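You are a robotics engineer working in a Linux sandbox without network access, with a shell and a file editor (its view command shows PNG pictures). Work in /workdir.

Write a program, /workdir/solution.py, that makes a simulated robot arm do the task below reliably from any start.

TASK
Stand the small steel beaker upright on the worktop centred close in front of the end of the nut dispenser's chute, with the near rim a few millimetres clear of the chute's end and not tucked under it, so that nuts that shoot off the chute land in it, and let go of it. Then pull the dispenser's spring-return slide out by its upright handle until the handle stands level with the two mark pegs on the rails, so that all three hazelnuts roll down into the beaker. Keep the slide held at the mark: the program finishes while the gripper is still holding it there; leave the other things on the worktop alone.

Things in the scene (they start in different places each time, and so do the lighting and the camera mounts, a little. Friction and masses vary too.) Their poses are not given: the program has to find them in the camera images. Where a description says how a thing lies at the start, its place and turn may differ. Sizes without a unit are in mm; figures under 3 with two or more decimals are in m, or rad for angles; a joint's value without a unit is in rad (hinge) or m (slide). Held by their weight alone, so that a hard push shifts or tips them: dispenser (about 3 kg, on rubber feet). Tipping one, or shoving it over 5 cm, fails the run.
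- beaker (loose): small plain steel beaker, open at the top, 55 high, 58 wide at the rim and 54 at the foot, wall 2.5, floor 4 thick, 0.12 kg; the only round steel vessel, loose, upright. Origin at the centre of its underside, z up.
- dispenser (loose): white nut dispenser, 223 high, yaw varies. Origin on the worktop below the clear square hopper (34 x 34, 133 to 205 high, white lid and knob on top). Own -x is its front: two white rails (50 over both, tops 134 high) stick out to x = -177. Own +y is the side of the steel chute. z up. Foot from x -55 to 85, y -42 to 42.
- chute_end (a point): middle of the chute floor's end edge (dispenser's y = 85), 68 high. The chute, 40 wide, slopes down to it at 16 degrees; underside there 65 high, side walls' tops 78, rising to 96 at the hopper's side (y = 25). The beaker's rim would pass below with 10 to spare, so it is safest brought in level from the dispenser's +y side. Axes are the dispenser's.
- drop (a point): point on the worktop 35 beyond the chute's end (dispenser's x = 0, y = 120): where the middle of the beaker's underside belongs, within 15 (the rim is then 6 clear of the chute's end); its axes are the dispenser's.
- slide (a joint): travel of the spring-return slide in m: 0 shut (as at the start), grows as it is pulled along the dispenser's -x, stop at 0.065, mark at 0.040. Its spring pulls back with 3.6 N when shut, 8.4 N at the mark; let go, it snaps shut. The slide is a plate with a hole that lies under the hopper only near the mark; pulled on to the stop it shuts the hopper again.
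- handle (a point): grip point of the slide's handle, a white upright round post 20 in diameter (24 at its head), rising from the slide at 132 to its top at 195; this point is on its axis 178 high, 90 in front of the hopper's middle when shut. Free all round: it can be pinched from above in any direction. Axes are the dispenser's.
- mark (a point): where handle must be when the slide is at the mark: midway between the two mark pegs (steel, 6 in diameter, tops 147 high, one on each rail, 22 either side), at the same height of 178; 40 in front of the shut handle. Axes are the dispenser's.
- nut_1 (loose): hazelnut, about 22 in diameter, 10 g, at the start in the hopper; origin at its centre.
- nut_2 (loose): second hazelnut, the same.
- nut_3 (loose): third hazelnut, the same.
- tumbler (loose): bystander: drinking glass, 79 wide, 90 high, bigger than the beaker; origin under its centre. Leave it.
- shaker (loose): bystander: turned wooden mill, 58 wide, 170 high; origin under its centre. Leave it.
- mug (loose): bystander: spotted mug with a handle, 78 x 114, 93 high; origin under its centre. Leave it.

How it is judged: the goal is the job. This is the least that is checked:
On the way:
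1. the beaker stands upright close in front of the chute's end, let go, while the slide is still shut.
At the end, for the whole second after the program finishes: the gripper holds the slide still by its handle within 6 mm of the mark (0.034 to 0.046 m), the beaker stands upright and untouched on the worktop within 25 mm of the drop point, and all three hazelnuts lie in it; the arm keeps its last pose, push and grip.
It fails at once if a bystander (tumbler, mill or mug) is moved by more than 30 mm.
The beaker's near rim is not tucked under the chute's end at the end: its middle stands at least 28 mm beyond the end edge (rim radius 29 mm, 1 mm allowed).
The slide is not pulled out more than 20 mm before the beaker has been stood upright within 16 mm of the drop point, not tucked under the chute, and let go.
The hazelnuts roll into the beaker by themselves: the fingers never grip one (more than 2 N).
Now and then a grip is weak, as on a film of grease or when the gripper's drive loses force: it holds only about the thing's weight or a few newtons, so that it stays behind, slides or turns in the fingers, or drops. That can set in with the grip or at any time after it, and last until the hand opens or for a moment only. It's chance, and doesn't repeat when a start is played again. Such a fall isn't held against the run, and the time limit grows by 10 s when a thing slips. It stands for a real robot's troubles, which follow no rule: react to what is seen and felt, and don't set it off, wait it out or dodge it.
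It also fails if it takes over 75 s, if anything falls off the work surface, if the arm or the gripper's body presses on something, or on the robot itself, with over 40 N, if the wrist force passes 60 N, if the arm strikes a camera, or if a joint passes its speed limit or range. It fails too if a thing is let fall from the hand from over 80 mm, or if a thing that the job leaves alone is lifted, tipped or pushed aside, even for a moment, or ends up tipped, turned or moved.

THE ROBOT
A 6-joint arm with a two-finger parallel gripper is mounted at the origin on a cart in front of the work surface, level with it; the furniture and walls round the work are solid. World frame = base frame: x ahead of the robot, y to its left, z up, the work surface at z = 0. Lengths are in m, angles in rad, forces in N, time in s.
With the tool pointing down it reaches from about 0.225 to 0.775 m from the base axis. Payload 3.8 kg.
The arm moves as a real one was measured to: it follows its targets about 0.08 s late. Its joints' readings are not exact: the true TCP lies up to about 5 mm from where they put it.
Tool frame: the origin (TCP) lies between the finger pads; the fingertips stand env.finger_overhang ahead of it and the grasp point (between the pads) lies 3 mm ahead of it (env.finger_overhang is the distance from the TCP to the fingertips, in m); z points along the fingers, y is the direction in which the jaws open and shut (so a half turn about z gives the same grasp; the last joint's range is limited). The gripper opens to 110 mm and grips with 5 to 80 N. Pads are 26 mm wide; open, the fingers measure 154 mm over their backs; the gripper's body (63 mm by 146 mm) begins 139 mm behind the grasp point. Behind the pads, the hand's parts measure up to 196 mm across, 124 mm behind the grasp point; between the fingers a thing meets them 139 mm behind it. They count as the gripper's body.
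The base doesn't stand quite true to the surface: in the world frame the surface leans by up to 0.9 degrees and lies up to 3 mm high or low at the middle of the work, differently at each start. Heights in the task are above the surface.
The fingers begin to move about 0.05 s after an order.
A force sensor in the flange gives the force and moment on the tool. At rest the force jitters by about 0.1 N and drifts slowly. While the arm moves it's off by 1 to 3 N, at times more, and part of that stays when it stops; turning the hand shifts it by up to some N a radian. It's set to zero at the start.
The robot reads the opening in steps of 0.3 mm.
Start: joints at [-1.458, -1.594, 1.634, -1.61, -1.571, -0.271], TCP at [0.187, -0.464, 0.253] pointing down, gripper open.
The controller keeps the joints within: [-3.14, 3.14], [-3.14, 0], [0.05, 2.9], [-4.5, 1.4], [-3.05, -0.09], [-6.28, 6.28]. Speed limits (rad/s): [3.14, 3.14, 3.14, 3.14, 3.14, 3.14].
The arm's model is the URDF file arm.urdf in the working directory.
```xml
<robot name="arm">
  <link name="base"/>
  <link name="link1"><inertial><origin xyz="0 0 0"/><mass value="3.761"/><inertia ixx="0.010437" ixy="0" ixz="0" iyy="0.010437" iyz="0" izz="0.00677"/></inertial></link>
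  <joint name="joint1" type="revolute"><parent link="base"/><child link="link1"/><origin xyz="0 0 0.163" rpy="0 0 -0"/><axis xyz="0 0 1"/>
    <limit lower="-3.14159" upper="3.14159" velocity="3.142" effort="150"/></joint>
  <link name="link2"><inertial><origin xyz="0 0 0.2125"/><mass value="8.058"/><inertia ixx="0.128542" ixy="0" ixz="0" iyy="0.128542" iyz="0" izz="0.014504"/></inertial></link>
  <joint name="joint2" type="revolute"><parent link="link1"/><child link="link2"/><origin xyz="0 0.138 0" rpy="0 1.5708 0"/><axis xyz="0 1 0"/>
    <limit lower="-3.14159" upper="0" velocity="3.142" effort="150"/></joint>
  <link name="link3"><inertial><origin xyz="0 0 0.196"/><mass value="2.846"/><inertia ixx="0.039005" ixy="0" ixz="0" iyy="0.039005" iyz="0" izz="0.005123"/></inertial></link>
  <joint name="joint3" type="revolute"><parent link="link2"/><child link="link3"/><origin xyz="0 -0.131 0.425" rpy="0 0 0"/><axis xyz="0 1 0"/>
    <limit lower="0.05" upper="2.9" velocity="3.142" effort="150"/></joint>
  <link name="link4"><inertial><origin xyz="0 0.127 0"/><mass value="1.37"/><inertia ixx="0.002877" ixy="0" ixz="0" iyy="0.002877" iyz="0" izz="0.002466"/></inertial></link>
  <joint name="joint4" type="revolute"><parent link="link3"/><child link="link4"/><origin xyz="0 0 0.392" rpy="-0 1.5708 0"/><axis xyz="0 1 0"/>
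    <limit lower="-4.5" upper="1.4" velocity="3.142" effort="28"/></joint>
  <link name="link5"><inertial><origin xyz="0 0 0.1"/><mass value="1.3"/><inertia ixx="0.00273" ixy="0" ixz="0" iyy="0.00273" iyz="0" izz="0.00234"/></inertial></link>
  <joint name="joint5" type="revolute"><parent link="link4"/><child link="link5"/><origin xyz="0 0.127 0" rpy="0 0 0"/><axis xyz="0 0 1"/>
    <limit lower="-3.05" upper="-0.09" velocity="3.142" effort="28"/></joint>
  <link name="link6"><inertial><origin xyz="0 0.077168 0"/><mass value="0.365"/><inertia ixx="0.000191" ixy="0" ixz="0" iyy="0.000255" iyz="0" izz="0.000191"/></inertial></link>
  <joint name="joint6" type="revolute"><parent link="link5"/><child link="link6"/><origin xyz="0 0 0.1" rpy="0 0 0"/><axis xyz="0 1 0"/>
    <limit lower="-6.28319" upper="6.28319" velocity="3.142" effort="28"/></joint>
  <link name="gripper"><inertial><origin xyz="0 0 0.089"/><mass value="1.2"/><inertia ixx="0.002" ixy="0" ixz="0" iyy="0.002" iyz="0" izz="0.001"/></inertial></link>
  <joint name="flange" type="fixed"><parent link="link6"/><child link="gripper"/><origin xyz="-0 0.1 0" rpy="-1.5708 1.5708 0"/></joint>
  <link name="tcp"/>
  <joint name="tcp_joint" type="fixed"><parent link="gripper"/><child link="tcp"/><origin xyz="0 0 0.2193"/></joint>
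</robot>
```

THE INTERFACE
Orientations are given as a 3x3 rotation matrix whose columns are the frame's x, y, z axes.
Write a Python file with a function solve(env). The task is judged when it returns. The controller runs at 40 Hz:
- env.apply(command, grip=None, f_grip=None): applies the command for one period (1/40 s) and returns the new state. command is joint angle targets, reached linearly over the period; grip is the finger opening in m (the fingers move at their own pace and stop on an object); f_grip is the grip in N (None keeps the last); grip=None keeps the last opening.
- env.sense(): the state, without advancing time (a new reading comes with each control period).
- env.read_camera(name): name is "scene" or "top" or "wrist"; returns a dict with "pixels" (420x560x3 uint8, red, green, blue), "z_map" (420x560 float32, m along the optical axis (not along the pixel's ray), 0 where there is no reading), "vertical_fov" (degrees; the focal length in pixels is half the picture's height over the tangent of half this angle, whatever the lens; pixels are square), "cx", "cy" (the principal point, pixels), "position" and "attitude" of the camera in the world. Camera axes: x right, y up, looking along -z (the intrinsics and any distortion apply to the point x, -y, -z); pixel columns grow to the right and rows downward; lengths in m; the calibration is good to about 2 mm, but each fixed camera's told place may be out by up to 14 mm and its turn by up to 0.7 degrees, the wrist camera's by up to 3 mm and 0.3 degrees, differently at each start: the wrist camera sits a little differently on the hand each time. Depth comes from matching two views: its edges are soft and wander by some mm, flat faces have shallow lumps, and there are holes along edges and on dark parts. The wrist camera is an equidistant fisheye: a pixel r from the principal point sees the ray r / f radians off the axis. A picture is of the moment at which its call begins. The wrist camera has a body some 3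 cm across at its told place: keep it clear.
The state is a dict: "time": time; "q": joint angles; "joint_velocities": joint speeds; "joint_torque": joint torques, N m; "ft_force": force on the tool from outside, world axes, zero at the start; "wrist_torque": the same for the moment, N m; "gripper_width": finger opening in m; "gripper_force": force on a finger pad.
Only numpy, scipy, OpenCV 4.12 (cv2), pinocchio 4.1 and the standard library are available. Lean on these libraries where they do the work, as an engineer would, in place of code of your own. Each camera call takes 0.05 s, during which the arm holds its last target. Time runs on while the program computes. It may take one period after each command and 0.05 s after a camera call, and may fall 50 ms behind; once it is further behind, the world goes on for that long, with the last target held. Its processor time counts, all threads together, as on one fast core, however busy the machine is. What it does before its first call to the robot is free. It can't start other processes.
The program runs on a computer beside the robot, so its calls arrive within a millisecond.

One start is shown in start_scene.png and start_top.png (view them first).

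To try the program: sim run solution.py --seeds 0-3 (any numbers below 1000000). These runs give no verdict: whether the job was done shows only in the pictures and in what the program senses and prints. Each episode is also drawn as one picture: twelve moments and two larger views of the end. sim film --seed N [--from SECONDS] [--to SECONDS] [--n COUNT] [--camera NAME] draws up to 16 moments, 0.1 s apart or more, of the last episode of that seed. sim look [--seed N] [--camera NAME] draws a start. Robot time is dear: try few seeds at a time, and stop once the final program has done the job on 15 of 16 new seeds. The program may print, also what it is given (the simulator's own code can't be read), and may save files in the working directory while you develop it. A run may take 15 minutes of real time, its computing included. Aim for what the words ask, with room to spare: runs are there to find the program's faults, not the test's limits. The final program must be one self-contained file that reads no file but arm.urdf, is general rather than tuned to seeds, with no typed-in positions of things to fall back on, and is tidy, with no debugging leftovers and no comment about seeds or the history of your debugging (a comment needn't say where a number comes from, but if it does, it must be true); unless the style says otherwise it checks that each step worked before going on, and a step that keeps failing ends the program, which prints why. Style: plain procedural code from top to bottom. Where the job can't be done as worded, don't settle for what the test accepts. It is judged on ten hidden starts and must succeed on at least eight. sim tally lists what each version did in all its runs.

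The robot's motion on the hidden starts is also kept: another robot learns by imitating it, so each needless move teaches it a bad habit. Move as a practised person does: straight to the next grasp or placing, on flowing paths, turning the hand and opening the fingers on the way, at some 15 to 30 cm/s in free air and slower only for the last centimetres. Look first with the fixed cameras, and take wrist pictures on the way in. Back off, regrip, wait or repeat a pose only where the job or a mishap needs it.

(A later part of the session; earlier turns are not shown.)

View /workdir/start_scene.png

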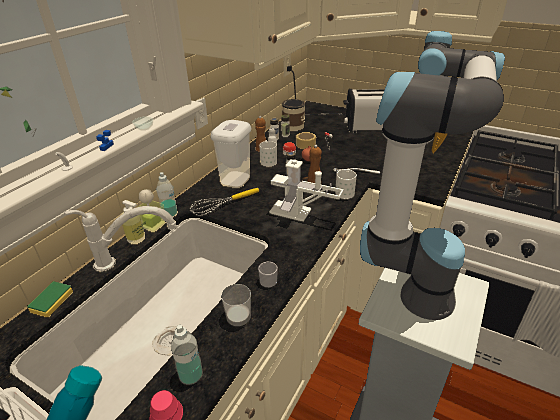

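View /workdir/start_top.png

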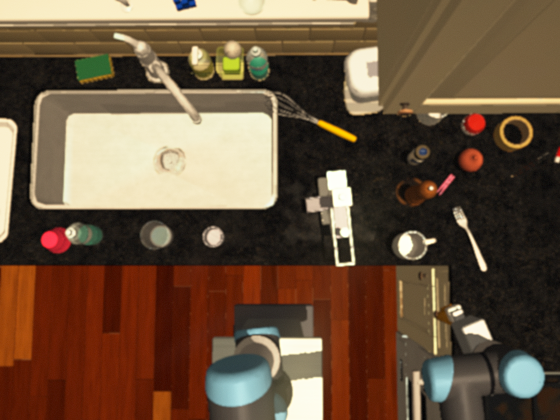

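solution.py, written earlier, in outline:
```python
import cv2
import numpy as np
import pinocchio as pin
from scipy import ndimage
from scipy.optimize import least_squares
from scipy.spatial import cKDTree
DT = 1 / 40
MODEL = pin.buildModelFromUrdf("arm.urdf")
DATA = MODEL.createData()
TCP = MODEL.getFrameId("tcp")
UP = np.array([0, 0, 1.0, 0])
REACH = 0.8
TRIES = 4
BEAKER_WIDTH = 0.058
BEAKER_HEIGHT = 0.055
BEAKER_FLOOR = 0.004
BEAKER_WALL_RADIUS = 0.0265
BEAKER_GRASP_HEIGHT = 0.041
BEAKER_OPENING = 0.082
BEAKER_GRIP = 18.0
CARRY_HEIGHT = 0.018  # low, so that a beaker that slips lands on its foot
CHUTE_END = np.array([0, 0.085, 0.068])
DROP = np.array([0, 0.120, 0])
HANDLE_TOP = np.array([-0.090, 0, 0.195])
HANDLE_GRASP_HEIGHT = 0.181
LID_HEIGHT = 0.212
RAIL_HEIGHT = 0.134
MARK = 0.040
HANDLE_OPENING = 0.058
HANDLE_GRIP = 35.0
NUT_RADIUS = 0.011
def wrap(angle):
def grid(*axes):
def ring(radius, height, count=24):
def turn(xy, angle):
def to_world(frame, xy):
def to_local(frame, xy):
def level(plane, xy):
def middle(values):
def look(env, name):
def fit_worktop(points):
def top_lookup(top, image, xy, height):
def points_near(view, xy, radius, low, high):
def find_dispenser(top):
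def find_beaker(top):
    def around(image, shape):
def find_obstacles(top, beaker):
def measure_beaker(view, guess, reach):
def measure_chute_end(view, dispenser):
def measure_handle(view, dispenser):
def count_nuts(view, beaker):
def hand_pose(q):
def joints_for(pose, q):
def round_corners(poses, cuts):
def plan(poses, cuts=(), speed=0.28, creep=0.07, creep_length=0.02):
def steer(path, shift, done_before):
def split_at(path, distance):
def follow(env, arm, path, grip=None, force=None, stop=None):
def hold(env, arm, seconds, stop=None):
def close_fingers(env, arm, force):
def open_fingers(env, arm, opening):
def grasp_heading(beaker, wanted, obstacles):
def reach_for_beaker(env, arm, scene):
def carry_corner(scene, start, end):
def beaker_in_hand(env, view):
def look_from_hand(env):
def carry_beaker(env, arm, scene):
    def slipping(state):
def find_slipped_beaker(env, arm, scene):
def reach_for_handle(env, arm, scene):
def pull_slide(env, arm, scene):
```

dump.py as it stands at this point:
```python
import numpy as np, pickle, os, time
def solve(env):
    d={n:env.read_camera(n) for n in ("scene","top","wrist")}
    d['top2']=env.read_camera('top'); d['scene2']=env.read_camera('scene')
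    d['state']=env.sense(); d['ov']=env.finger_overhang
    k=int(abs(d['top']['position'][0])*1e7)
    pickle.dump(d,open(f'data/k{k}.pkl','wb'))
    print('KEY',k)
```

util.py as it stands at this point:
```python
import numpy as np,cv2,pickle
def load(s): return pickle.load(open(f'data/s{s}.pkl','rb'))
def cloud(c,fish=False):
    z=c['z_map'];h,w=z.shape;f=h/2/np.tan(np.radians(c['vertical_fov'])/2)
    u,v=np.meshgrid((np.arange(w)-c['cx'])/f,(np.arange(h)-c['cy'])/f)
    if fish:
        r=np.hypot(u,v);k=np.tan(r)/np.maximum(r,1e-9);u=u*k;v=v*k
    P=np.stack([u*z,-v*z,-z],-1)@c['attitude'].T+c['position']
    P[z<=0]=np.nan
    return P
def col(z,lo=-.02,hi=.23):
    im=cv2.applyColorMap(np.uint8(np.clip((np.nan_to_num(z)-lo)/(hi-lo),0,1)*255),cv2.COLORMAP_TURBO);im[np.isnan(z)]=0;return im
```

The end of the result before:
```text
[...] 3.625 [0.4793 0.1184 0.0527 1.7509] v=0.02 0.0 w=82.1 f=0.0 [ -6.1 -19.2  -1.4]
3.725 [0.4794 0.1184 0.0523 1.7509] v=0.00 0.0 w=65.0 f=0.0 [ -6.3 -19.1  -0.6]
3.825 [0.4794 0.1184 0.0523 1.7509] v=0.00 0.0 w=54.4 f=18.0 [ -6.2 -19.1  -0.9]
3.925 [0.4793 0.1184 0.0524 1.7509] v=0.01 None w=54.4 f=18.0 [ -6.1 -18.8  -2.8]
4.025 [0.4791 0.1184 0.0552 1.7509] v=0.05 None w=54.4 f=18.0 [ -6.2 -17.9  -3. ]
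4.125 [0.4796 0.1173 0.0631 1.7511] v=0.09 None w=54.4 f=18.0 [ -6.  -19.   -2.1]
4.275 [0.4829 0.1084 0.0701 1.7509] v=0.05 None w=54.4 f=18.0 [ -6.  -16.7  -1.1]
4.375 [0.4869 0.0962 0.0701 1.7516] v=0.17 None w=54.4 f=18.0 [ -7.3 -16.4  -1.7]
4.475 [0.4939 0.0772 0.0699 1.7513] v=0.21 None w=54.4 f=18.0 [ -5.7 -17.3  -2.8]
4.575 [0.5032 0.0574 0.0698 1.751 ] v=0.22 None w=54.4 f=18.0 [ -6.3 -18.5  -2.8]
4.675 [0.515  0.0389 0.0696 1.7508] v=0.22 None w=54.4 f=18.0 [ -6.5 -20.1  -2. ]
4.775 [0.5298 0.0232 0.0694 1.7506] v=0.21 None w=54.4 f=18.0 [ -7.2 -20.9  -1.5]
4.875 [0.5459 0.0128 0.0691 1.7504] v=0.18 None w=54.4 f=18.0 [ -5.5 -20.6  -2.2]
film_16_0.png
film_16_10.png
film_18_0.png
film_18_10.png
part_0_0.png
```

```bash
cd /workdir; cat > t6.py <<'E'
from solution import *
import pickle,types,sys
from util import col,load
def V(c,n='wrist'): return look(types.SimpleNamespace(read_camera=lambda _:c),n)
def proj(cam,pts):
    p=(pts-cam['position'])@cam['attitude'];x,y,z=p[...,0],-p[...,1],-p[...,2];r=np.hypot(x,y)+1e-9;k=np.arctan2(r,z)/r
    return np.stack([cam['cx']+cam['focal']*k*x,cam['cy']+cam['focal']*k*y],-1).astype(np.float32)
d=pickle.load(open('data/r0.pkl','rb'));ims=[]
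for k in(1,4):
    v=V(d['pics'][k][2]);X,Y=np.meshgrid(np.arange(.72,.42,-.0005),np.arange(.18,-.12,-.0005),indexing='ij');xy=np.stack([X,Y],-1)
    px=proj(v,np.dstack([xy,level(v['plane'],xy)]))
    a=cv2.remap(v['pixels'][:,:,::-1].copy(),px,None,1);h=cv2.remap(v['heights'].astype(np.float32),px,None,0);b=col(h,-.03,.01)
    for im in(a,b):
        cv2.circle(im,(int((.18+.0218)/.0005),int((.72-.5685)/.0005)),54,(0,0,255),1)
    ims.append(np.hstack([a,b]))
    print(np.c_[Y[0,330:440:6],h[250,330:440:6]].round(4).T)
cv2.imwrite('a.png',np.vstack(ims))
E
python t6.py
```

View /workdir/a.png

```text
[[ 0.015   0.012   0.009   0.006   0.003  -0.     -0.003  -0.006  -0.009
  -0.012  -0.015  -0.018  -0.021  -0.024  -0.027  -0.03   -0.033  -0.036
  -0.039 ]
 [-0.0991 -0.0901 -0.0814 -0.0644 -0.0557 -0.0502 -0.0423 -0.0303 -0.0269
  -0.0275 -0.0302 -0.0273 -0.0211     nan     nan     nan -0.0001 -0.0001
  -0.0006]]
[[ 0.015   0.012   0.009   0.006   0.003  -0.     -0.003  -0.006  -0.009
  -0.012  -0.015  -0.018  -0.021  -0.024  -0.027  -0.03   -0.033  -0.036
  -0.039 ]
 [-0.206  -0.2071 -0.2057 -0.2062 -0.2054 -0.2011 -0.1851 -0.1479 -0.0839
  -0.0522 -0.0343 -0.0272 -0.0256 -0.0273 -0.0244 -0.0148 -0.0038  0.0004
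   0.0003]]
```

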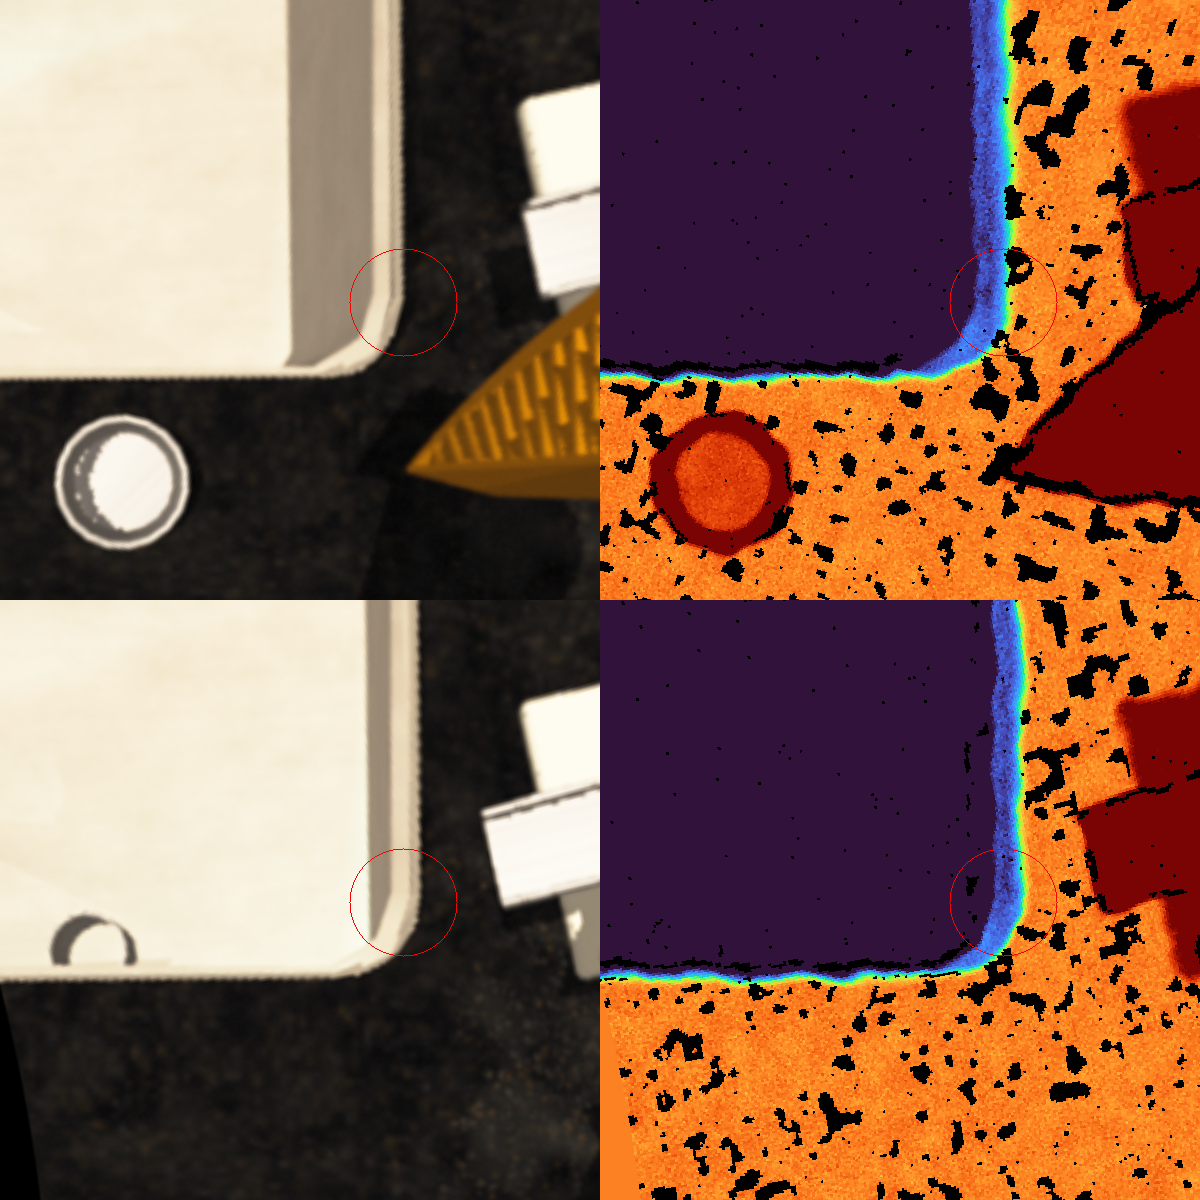

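```bash
cd /workdir; sim run dump.py --seeds 12-47 > out.txt; python - <<'E'
import re,os
for s,k in re.findall(r'seed (\d+):.*?KEY (\d+)',open('out.txt').read(),re.S): os.rename(f'data/k{k}.pkl',f'data/s{s}.pkl')
E
cat > t7.py <<'E'
from solution import *
from util import load
import types
np.set_printoptions(precision=3,suppress=True)
ims=[]
for s in range(48):
    d=load(s);top=look(types.SimpleNamespace(read_camera=lambda _:d['top']),'top');D=find_dispenser(top);B=find_beaker(top)
    X,Y=np.meshgrid(np.arange(.76,.36,-.002),np.arange(.44,-.44,-.002),indexing='ij');xy=np.stack([X,Y],-1)
    im=top_lookup(top,top['pixels'],xy,0)[:,:,::-1].copy();drop=to_world(D,DROP)
    H=top_lookup(top,top['heights'],xy,0);hole=(H<-.008)&(im.min(2)>90)|(H<-.08)
    hole=ndimage.binary_opening(hole,iterations=2)
    sd=(ndimage.distance_transform_edt(~hole)-ndimage.distance_transform_edt(hole))*2
    px=lambda p:(int(round((.44-p[1])/.002)),int(round((.76-p[0])/.002)))
    m=sd[px(drop)[::-1]]
    cv2.circle(im,px(drop),13,(0,0,255),1);cv2.circle(im,px(B),18,(0,255,0),1);cv2.putText(im,f'{s} {m:.0f}',(3,15),0,.6,(255,0,0),2);ims.append(im)
    print(s,D,B,to_local(D,B),round(m))
cv2.imwrite('a.png',np.vstack([np.hstack(ims[i:i+5]) for i in range(3,48,5)]))
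E
python t7.py
```

View /workdir/a.png

```text
0 [ 0.598 -0.136  0.191] [0.484 0.124] [-0.062  0.276] -2
1 [ 0.644 -0.14   0.669] [0.472 0.004] [-0.046  0.22 ] 34
2 [ 0.573 -0.307 -0.367] [0.488 0.084] [-0.219  0.335] 168
3 [ 0.556 -0.33  -0.402] [0.472 0.144] [-0.263  0.403] 179
4 [ 0.534 -0.097  0.231] [0.416 0.3  ] [-0.023  0.413] 15
5 [ 0.539 -0.257 -0.042] [0.476 0.104] [-0.079  0.358] 108
6 [ 0.578 -0.222  0.285] [0.448 0.136] [-0.025  0.38 ] 72
7 [ 0.568 -0.324 -0.109] [0.46  0.048] [-0.148  0.359] 174
8 [ 0.55  -0.196  0.363] [0.408 0.148] [-0.011  0.372] 71
9 [ 0.555 -0.272  0.162] [0.468 0.22 ] [-0.007  0.5  ] 137
10 [ 0.539 -0.349 -0.655] [0.416 0.264] [-0.471  0.412] 230
11 [ 0.538 -0.254 -0.163] [ 0.432 -0.036] [-0.14   0.198] 106
12 [ 0.543 -0.25  -0.559] [0.488 0.176] [-0.273  0.331] 126
13 [ 0.574 -0.301  0.038] [0.484 0.224] [-0.07   0.528] 161
14 [ 0.502 -0.148  0.505] [0.42  0.148] [0.071 0.299] 99
15 [ 0.529 -0.298 -0.791] [0.424 0.004] [-0.288  0.138] 190
16 [ 0.546 -0.289 -0.05 ] [0.432 0.068] [-0.132  0.351] 131
17 [ 0.529 -0.204  0.056] [0.44  0.292] [-0.061  0.5  ] 71
18 [ 0.513 -0.232 -0.186] [0.464 0.288] [-0.145  0.502] 102
19 [ 0.598 -0.203 -0.602] [0.484 0.208] [-0.327  0.274] 92
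20 [ 0.503 -0.251 -0.251] [0.456 0.072] [-0.126  0.301] 95
21 [ 0.55  -0.195 -0.593] [0.428 0.104] [-0.268  0.18 ] 78
22 [ 0.472 -0.342 -0.087] [ 0.424 -0.032] [-0.074  0.305] 204
23 [ 0.597 -0.168 -0.165] [0.46  0.008] [-0.164  0.151] 8
24 [ 0.522 -0.178 -0.153] [0.444 0.132] [-0.124  0.294] 51
25 [ 0.557 -0.336 -0.014] [ 0.476 -0.052] [-0.085  0.283] 180
26 [ 0.614 -0.138  0.464] [ 0.42  -0.032] [-0.126  0.181] 7
27 [ 0.539 -0.183 -0.295] [0.484 0.092] [-0.132  0.247] 32
28 [ 0.528 -0.273 -0.227] [0.472 0.112] [-0.142  0.362] 142
29 [ 0.575 -0.176  0.234] [0.448 0.148] [-0.048  0.345] 36
30 [ 0.508 -0.32  -0.381] [0.416 0.092] [-0.239  0.348] 171
31 [ 0.609 -0.219  0.205] [0.5  0.06] [-0.05   0.295] 76
32 [ 0.629 -0.093  0.399] [0.484 0.136] [-0.045  0.267] -3
33 [ 0.621 -0.178  0.107] [0.456 0.08 ] [-0.136  0.274] 26
34 [ 0.546 -0.28  -0.116] [0.476 0.136] [-0.118  0.405] 118
35 [ 0.625 -0.189  0.208] [ 0.564 -0.076] [-0.036  0.123] 42
36 [ 0.596 -0.145 -0.16 ] [0.46  0.092] [-0.172  0.212] -4
37 [ 0.57  -0.293  0.1  ] [0.456 0.216] [-0.063  0.518] 149
38 [ 0.583 -0.347  0.191] [0.492 0.072] [-0.01   0.428] 186
39 [ 0.526 -0.127  0.189] [0.472 0.028] [-0.024  0.163] 31
40 [ 0.602 -0.183  0.004] [ 0.444 -0.056] [-0.158  0.127] 16
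41 [ 0.549 -0.262 -0.1  ] [0.408 0.188] [-0.185  0.434] 120
42 [ 0.592 -0.156  0.386] [0.476 0.02 ] [-0.041  0.207] 16
43 [ 0.595 -0.174  0.18 ] [ 0.456 -0.004] [-0.107  0.192] 32
44 [ 0.587 -0.132  0.533] [0.472 0.136] [0.037 0.289] 30
45 [ 0.504 -0.295 -0.314] [ 0.456 -0.028] [-0.128  0.239] 160
46 [ 0.524 -0.375 -0.104] [0.476 0.236] [-0.111  0.603] 221
47 [ 0.607 -0.146 -0.092] [0.472 0.04 ] [-0.151  0.173] 8
```

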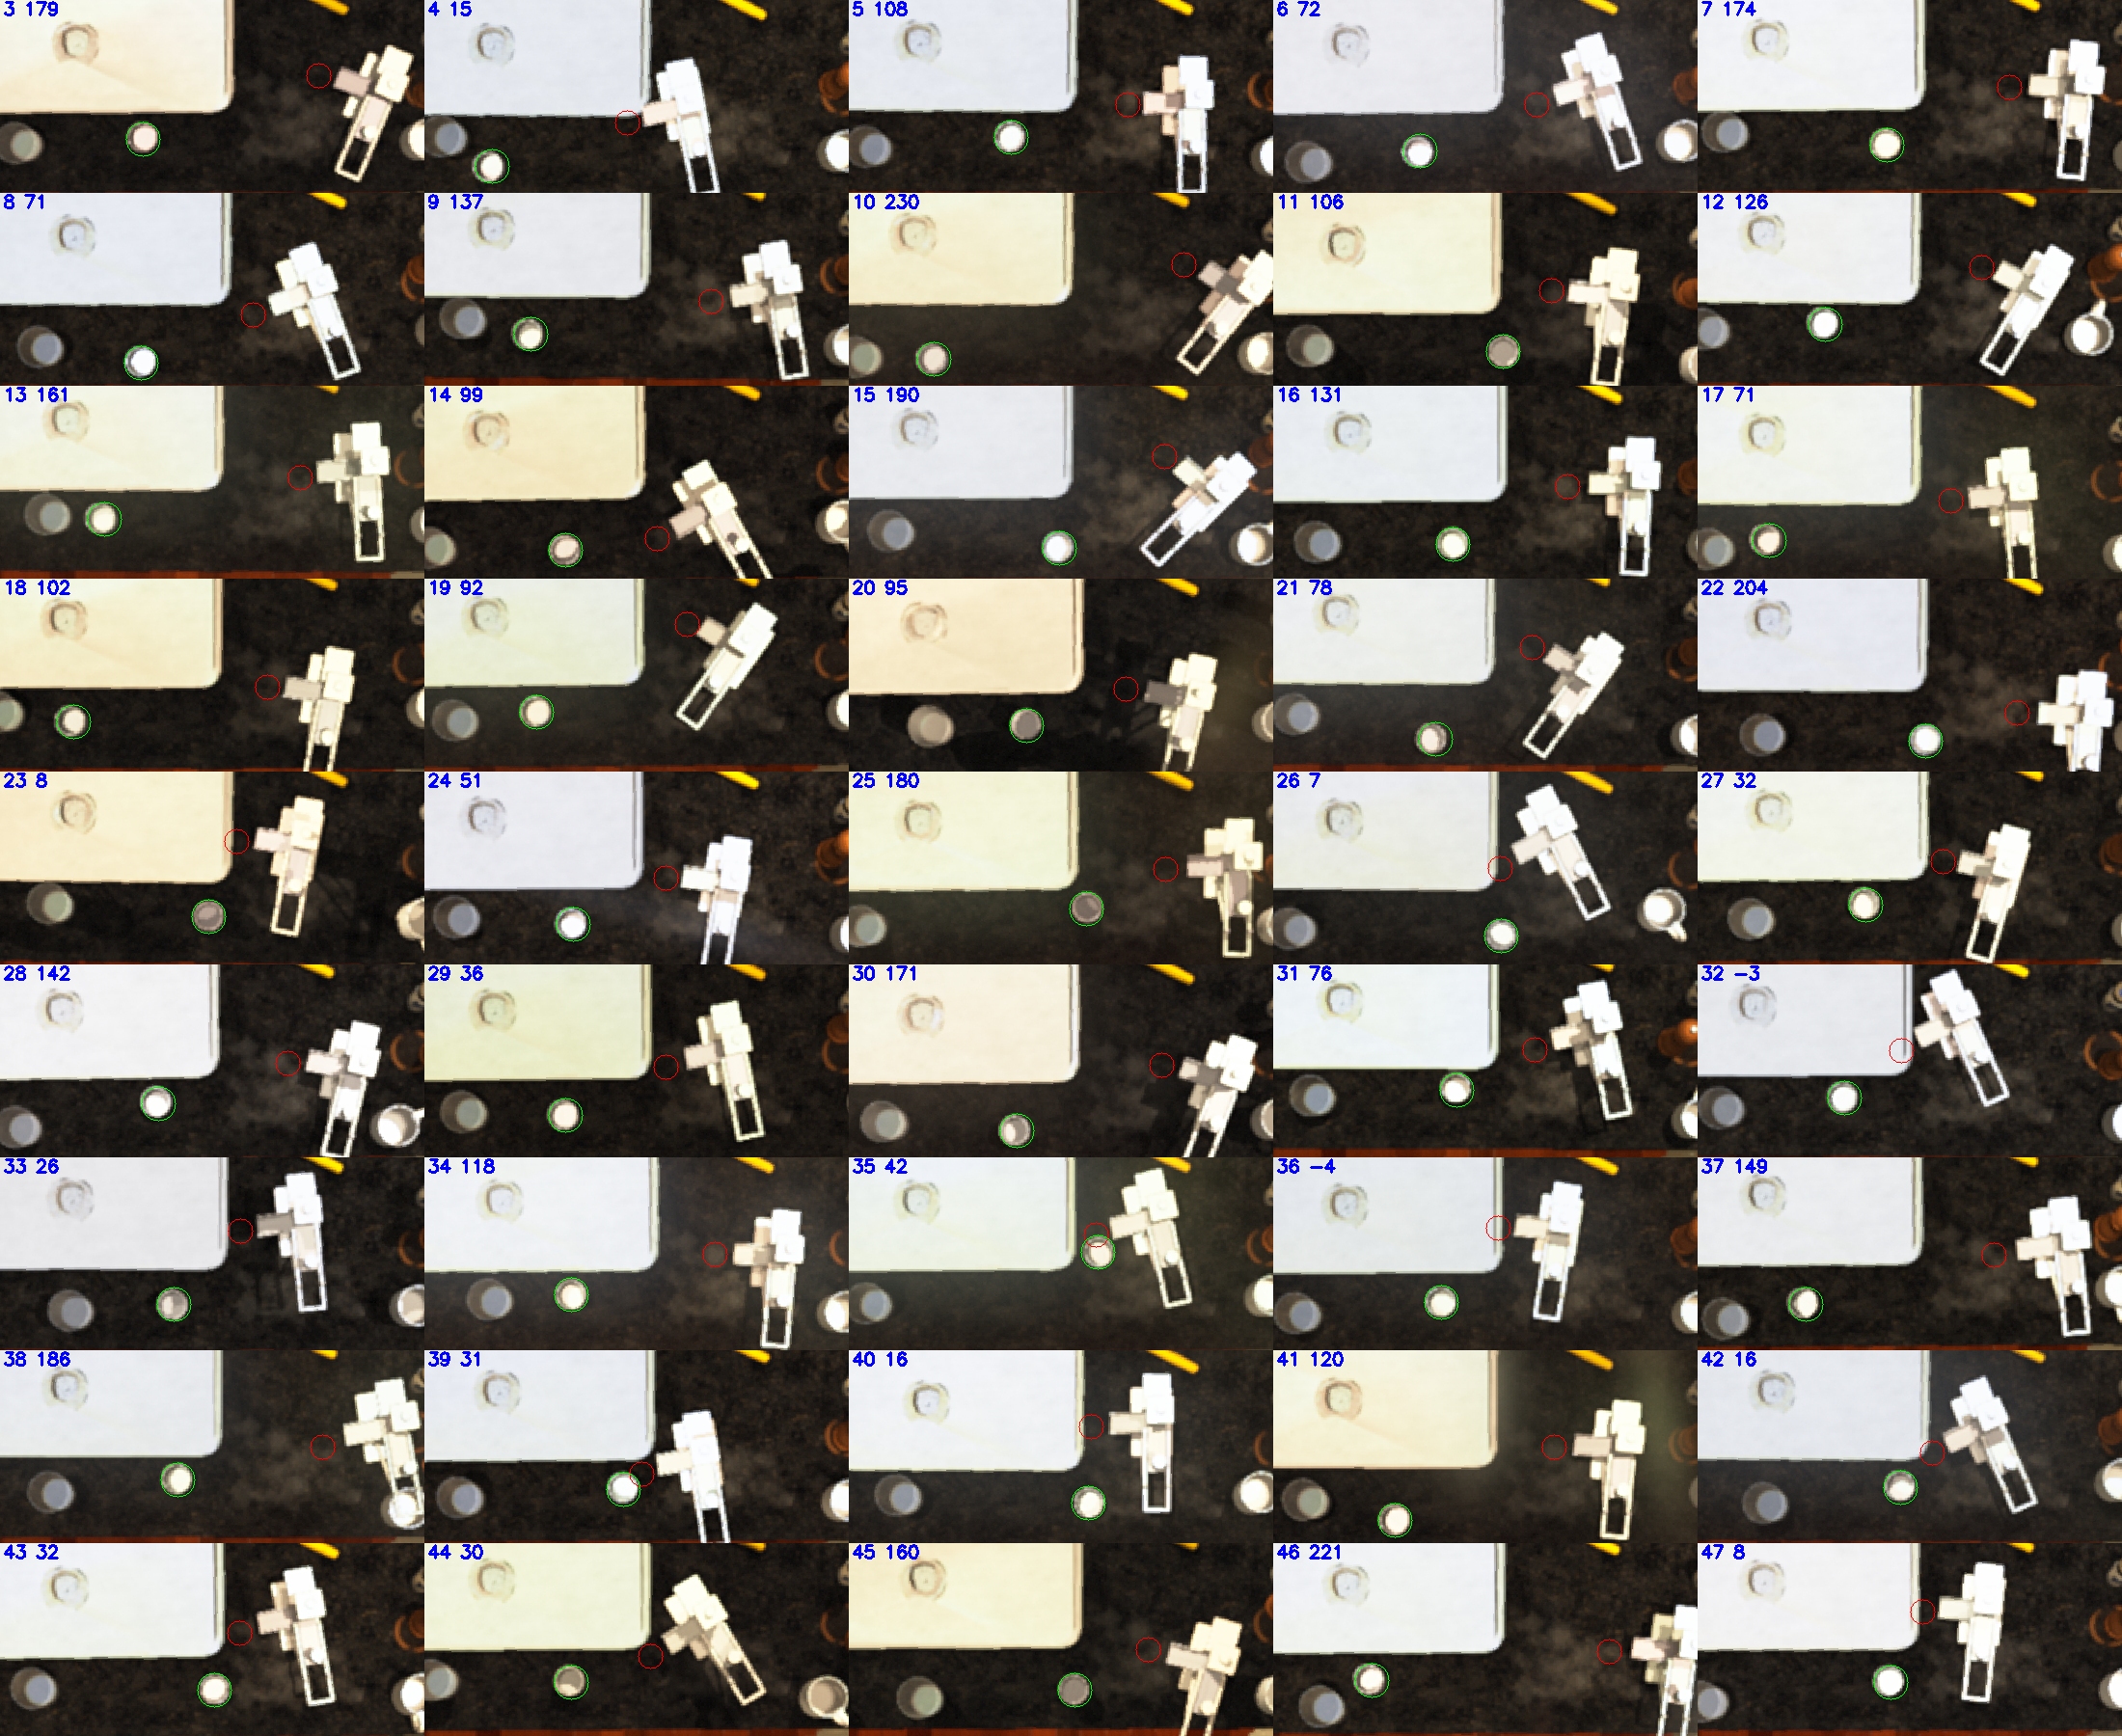

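```bash
cd /workdir; cat > dv.py <<'E'
from solution import *
import pickle,types,sys
from util import col,load
np.set_printoptions(precision=4,suppress=True,linewidth=170)
def V(c,n='wrist'): return look(types.SimpleNamespace(read_camera=lambda _:c),n)
def proj(cam,pts):
    p=(pts-cam['position'])@cam['attitude'];x,y,z=p[...,0],-p[...,1],-p[...,2];r=np.hypot(x,y)+1e-9;k=np.arctan2(r,z)/r
    return np.stack([cam['cx']+cam['focal']*k*x,cam['cy']+cam['focal']*k*y],-1).astype(np.float32)
def overlay(v,D,box=(120,40,480,380),S=2.6):
    im=cv2.resize(v['pixels'][box[1]:box[3],box[0]:box[2],::-1],None,fx=S,fy=S,interpolation=cv2.INTER_CUBIC)
    L=lambda a,b:np.linspace(a,b,12)/1e3
    pts=np.r_[L([-20,85,68],[20,85,68]),L([-20,85,78],[-20,25,96]),L([20,85,78],[20,25,96]),L([-177,25,134],[75,25,134]),L([-177,-25,134],[75,-25,134]),L([-177,-25,134],[-177,25,134]),ring(.012,.195)+[-.09,0,0],ring(.003,.147,6)+[-.13,.022,0],ring(.029,.055)+[0,.12,0],L([-55,42,12],[85,42,12])]
    xy=to_world(D,pts[:,:2])
    for p in proj(v,np.c_[xy,level(v['plane'],xy)+pts[:,2]]): cv2.circle(im,tuple(((p-box[:2]+.5)*S).astype(int)),1,(0,0,255),-1)
    return im
E
cat > t8.py <<'E'
from dv import *
d=pickle.load(open('data/r10.pkl','rb'));D=np.array([0.5383,-0.359,-0.6732])
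ims=[]
for k in(3,4,5):
    v=V(d['pics'][k][2]);ims.append(overlay(v,D,S=2))
    p=points_near(v,D[:2],.2,-.01,.25);l=np.c_[to_local(D,p),p[:,2]]
    f=l[(l[:,0]>30e-3)&(l[:,0]<.08)&(abs(l[:,1]-.034)<.005)&(l[:,2]<.05)]
    if len(f):print('foot',np.percentile(f[:,2],[10,50,90]))
    c=l[(abs(l[:,0])<.04)&(l[:,1]>.066)&(l[:,1]<.09)&(l[:,2]>.064)&(l[:,2]<.09)];print('chute',np.percentile(c[:,:2],[0,2,50,98,100],axis=0).T)
    c=l[(abs(l[:,0]+.09)<.03)&(abs(l[:,1])<.03)&(l[:,2]>.19)&(l[:,2]<.2)]
    if len(c):print('handle',np.percentile(c,[0,2,50,98,100],axis=0).T)
v=V(d['pics'][1][2]);h=hand_pose(d['pics'][1][1]['q']);p=v['points'].reshape(-1,3);p=p[np.isfinite(p[:,0])]-h[:3];p=np.c_[turn(p,-h[3]),p[:,2]]
for z in np.arange(-.026,.1,.006) [[0,1,2,3,5,8,12,16,20]]:
    f=p[(abs(p[:,2]-z)<.003)&(abs(p[:,0])<.04)&(p[:,1]>0)&(p[:,1]<.1)]
    if len(f):print(round(z,3),len(f),np.percentile(f[:,:2],[2,50,98],axis=0).T.ravel())
cv2.imwrite('a.png',np.hstack(ims))
E
python t8.py
```

View /workdir/a.png

```text
chute [[-0.0196 -0.0174 -0.0016  0.0145  0.015 ]
 [ 0.0662  0.067   0.0767  0.0856  0.0886]]
foot [0.0112 0.0122 0.0137]
chute [[-0.0196 -0.0192  0.0011  0.0198  0.0221]
 [ 0.066   0.0665  0.0763  0.0857  0.0875]]
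handle [[-0.0974 -0.0962 -0.0865 -0.0776 -0.0767]
 [-0.0093 -0.0069  0.0039  0.0118  0.0124]
 [ 0.19    0.1905  0.1943  0.1957  0.1963]]
foot [0.0121 0.0131 0.0147]
chute [[-0.0215 -0.0207  0.0004  0.0196  0.0252]
 [ 0.066   0.0665  0.0756  0.0857  0.0874]]
handle [[-0.12   -0.1196 -0.107  -0.0828 -0.0665]
 [-0.0174  0.0033  0.0142  0.0155  0.0157]
 [ 0.1901  0.1903  0.1957  0.1999  0.2   ]]
-0.026 20 [-0.0267 -0.0005  0.0078  0.0447  0.0465  0.0569]
-0.02 34 [-0.0288  0.0039  0.0105  0.0437  0.0454  0.0634]
-0.014 67 [-0.0259  0.0048  0.011   0.0429  0.0441  0.0631]
-0.008 118 [-0.0247  0.0074  0.0108  0.0426  0.0434  0.0583]
0.004 143 [-0.0136  0.0079  0.0114  0.0421  0.043   0.0714]
0.022 233 [-0.0129  0.0095  0.0122  0.0418  0.0444  0.0692]
0.046 370 [-0.0137  0.011   0.0122  0.0418  0.0488  0.075 ]
0.07 563 [-0.0097  0.011   0.0124  0.0418  0.0508  0.0816]
0.094 825 [-0.0171  0.0112  0.0128  0.0417  0.0477  0.0803]
```

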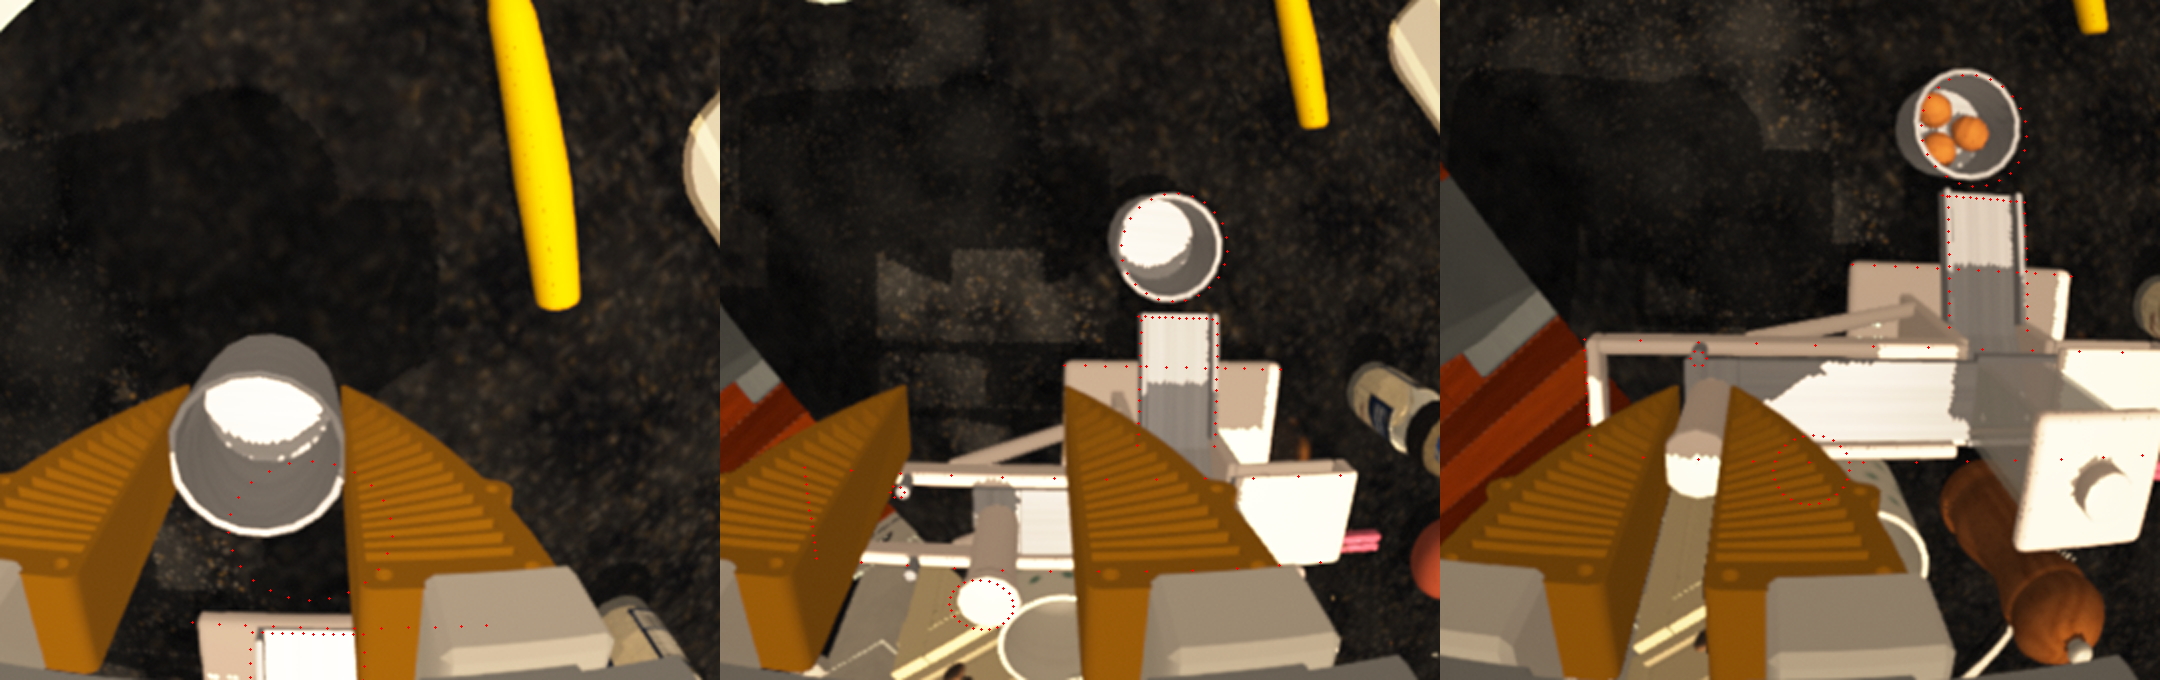

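```bash
cd /workdir; cat > t9.py <<'E'
from dv import *
import time
def side(a,b,normal,depth,n):
    return np.c_[np.linspace(a,b,n)*1e-3,np.tile([*normal,depth*1e-3],(n,1))]
parts=dict(end=side([-15,85,68],[15,85,68],[0,1],3,8),cl=side([-20,82,79],[-20,66,84],[-1,0],14,6),cr=side([20,82,79],[20,66,84],[1,0],14,6),
 foot=side([-50,42,12],[80,42,12],[0,1],10,20),fl=side([-55,38,12],[-55,22,12],[-1,0],10,5),fr=side([85,38,12],[85,22,12],[1,0],10,5),
 rail=side([-172,25,134],[-115,25,134],[0,1],8,12),front=side([-177,20,134],[-177,-20,134],[-1,0],8,6))
E_=np.vstack(list(parts.values()));names=np.repeat(list(parts),[len(p) for p in parts.values()])
def fit(view,D):
    grey=np.sqrt(view['pixels'].min(2).astype(np.float32));off=np.arange(-.008,.0081,.0005)
    xy=to_world(D,E_[:,:2]);n=turn(E_[:,3:5],D[2])
    z=E_[:,2]-E_[:,5]*(((view['position'][:2]-xy)*n).sum(1)>0)
    line=xy[:,None]+off[:,None]*n[:,None]
    px=proj(view,np.dstack([line,level(view['plane'],line)+z[:,None]]))
    g=cv2.remap(grey,px,None,cv2.INTER_LINEAR);h=cv2.remap(view['heights'].astype(np.float32),px,None,cv2.INTER_NEAREST)
    fall=np.clip(g[:,:-4],0,10)-np.clip(g[:,4:],0,10)
    w=np.maximum(fall-.5*fall.max(1,keepdims=True),0);r=(w@off[2:-2])/(w.sum(1)+1e-9)
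    ok=(fall.max(1)>2)&~(h>E_[:,2:3]+.015).any(1)
    J=np.c_[n,(turn(xy-D[:2],np.pi/2)*n).sum(1)]
    f=least_squares(lambda x:J[ok]@x-r[ok],np.zeros(3),loss='cauchy',f_scale=.001)
    return D+f.x,{k:(round(float(np.median((r-J@f.x)[ok&(names==k)]))*1e3,1),int((ok&(names==k)).sum())) for k in parts if (ok&(names==k)).any()}
L=[]
r=lambda s:pickle.load(open(f'data/{s}.pkl','rb'))['pics']
for c,D in[(r('r10')[k][2],[0.5383,-0.359,-0.6732]) for k in(4,5,6)]+[(r('r0')[k][2],[.591,-.138,.18]) for k in(4,5)]+[(r('e594')[k],[.591,-.138,.18]) for k in(5,6)]+[(r('e537')[k],[0.5383,-0.359,-0.66]) for k in(5,6)]:
    v=V(c);D=np.array(D);ce=measure_chute_end(v,D);D[:2]+=ce-to_world(D,CHUTE_END)
    for _ in range(2):D,res=fit(v,D)
    hd=measure_handle(v,D);b=measure_beaker(v,to_world(D,DROP),.02)
    print(D,'chute',to_local(D,ce)*1e3,'h',hd is not None and to_local(D,hd)*1e3,'b',b is not None and to_local(D,b)*1e3,'\n    ',{str(a):b for a,b in res.items()})
E
python t9.py
```

```text
[ 0.5405 -0.3577 -0.6714] chute [-0.502  82.8748] h [-87.8698   0.6241] b [ -4.6409 118.1096] 
     {'end': (0.2, 8), 'cl': (0.2, 6), 'cr': (0.7, 6), 'foot': (-1.1, 11), 'fl': (0.7, 4), 'fr': (-0.1, 5), 'rail': (0.2, 3)}
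[ 0.5397 -0.3571 -0.6654] chute [ 0.1603 82.4809] h [-120.8334    1.5472] b [ -3.79  120.561] 
     {'end': (0.7, 8), 'cl': (0.2, 6), 'cr': (0.1, 6), 'foot': (-0.5, 12), 'fl': (0.4, 5), 'fr': (0.3, 5), 'rail': (0.1, 12), 'front': (-0.2, 4)}
[ 0.5397 -0.3572 -0.6655] chute [ 0.1552 82.8855] h False b [ -3.3503 120.7236] 
     {'end': (0.7, 8), 'cl': (0.2, 6), 'cr': (0.1, 6), 'foot': (-0.5, 12), 'fl': (0.4, 5), 'fr': (0.3, 5), 'rail': (0.1, 12), 'front': (-0.2, 4)}
[ 0.5912 -0.1369  0.2109] chute [ 0.3483 81.5941] h [-88.6418   1.1866] b False 
     {'end': (-0.0, 8), 'cl': (0.1, 6), 'cr': (0.1, 6), 'foot': (-0.2, 12), 'fl': (-0.3, 3), 'fr': (-0.4, 5), 'rail': (1.7, 3)}
[ 0.5909 -0.137   0.2073] chute [-0.4152 81.6025] h [-88.6985   0.1532] b False 
     {'end': (0.1, 8), 'cl': (0.1, 6), 'cr': (0.1, 6), 'foot': (-0.2, 12), 'fl': (-0.4, 5), 'fr': (-0.5, 5), 'rail': (0.7, 3)}
[ 0.5906 -0.1368  0.2086] chute [ 1.1701 80.635 ] h [-88.6614   0.0444] b False 
     {'end': (0.1, 8), 'cl': (0.2, 6), 'cr': (0.5, 6), 'foot': (-0.4, 12), 'fl': (0.2, 5), 'fr': (-0.2, 5), 'rail': (0.1, 8)}
[ 0.5906 -0.1374  0.2143] chute [-0.242  81.5691] h [-89.3133  -0.2572] b False 
     {'end': (0.0, 8), 'cl': (0.1, 6), 'cr': (0.1, 6), 'foot': (-0.1, 12), 'fl': (0.4, 5), 'fr': (-0.2, 5), 'rail': (0.0, 12), 'front': (-2.1, 6)}
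[ 0.5409 -0.3576 -0.6663] chute [ 1.4936 82.4164] h [-87.8997   0.6593] b False 
     {'end': (0.5, 8), 'cl': (0.2, 6), 'cr': (0.6, 6), 'foot': (-0.5, 12), 'fl': (1.0, 5), 'fr': (0.2, 5), 'rail': (-0.0, 11)}
[ 0.5403 -0.3577 -0.6639] chute [-0.1969 81.0707] h [-88.1847  -0.4831] b False 
     {'end': (0.7, 8), 'cl': (-0.2, 6), 'cr': (0.4, 6), 'foot': (-0.3, 12), 'fl': (0.9, 5), 'fr': (-0.4, 5), 'rail': (-0.0, 12), 'front': (-0.1, 6)}
```

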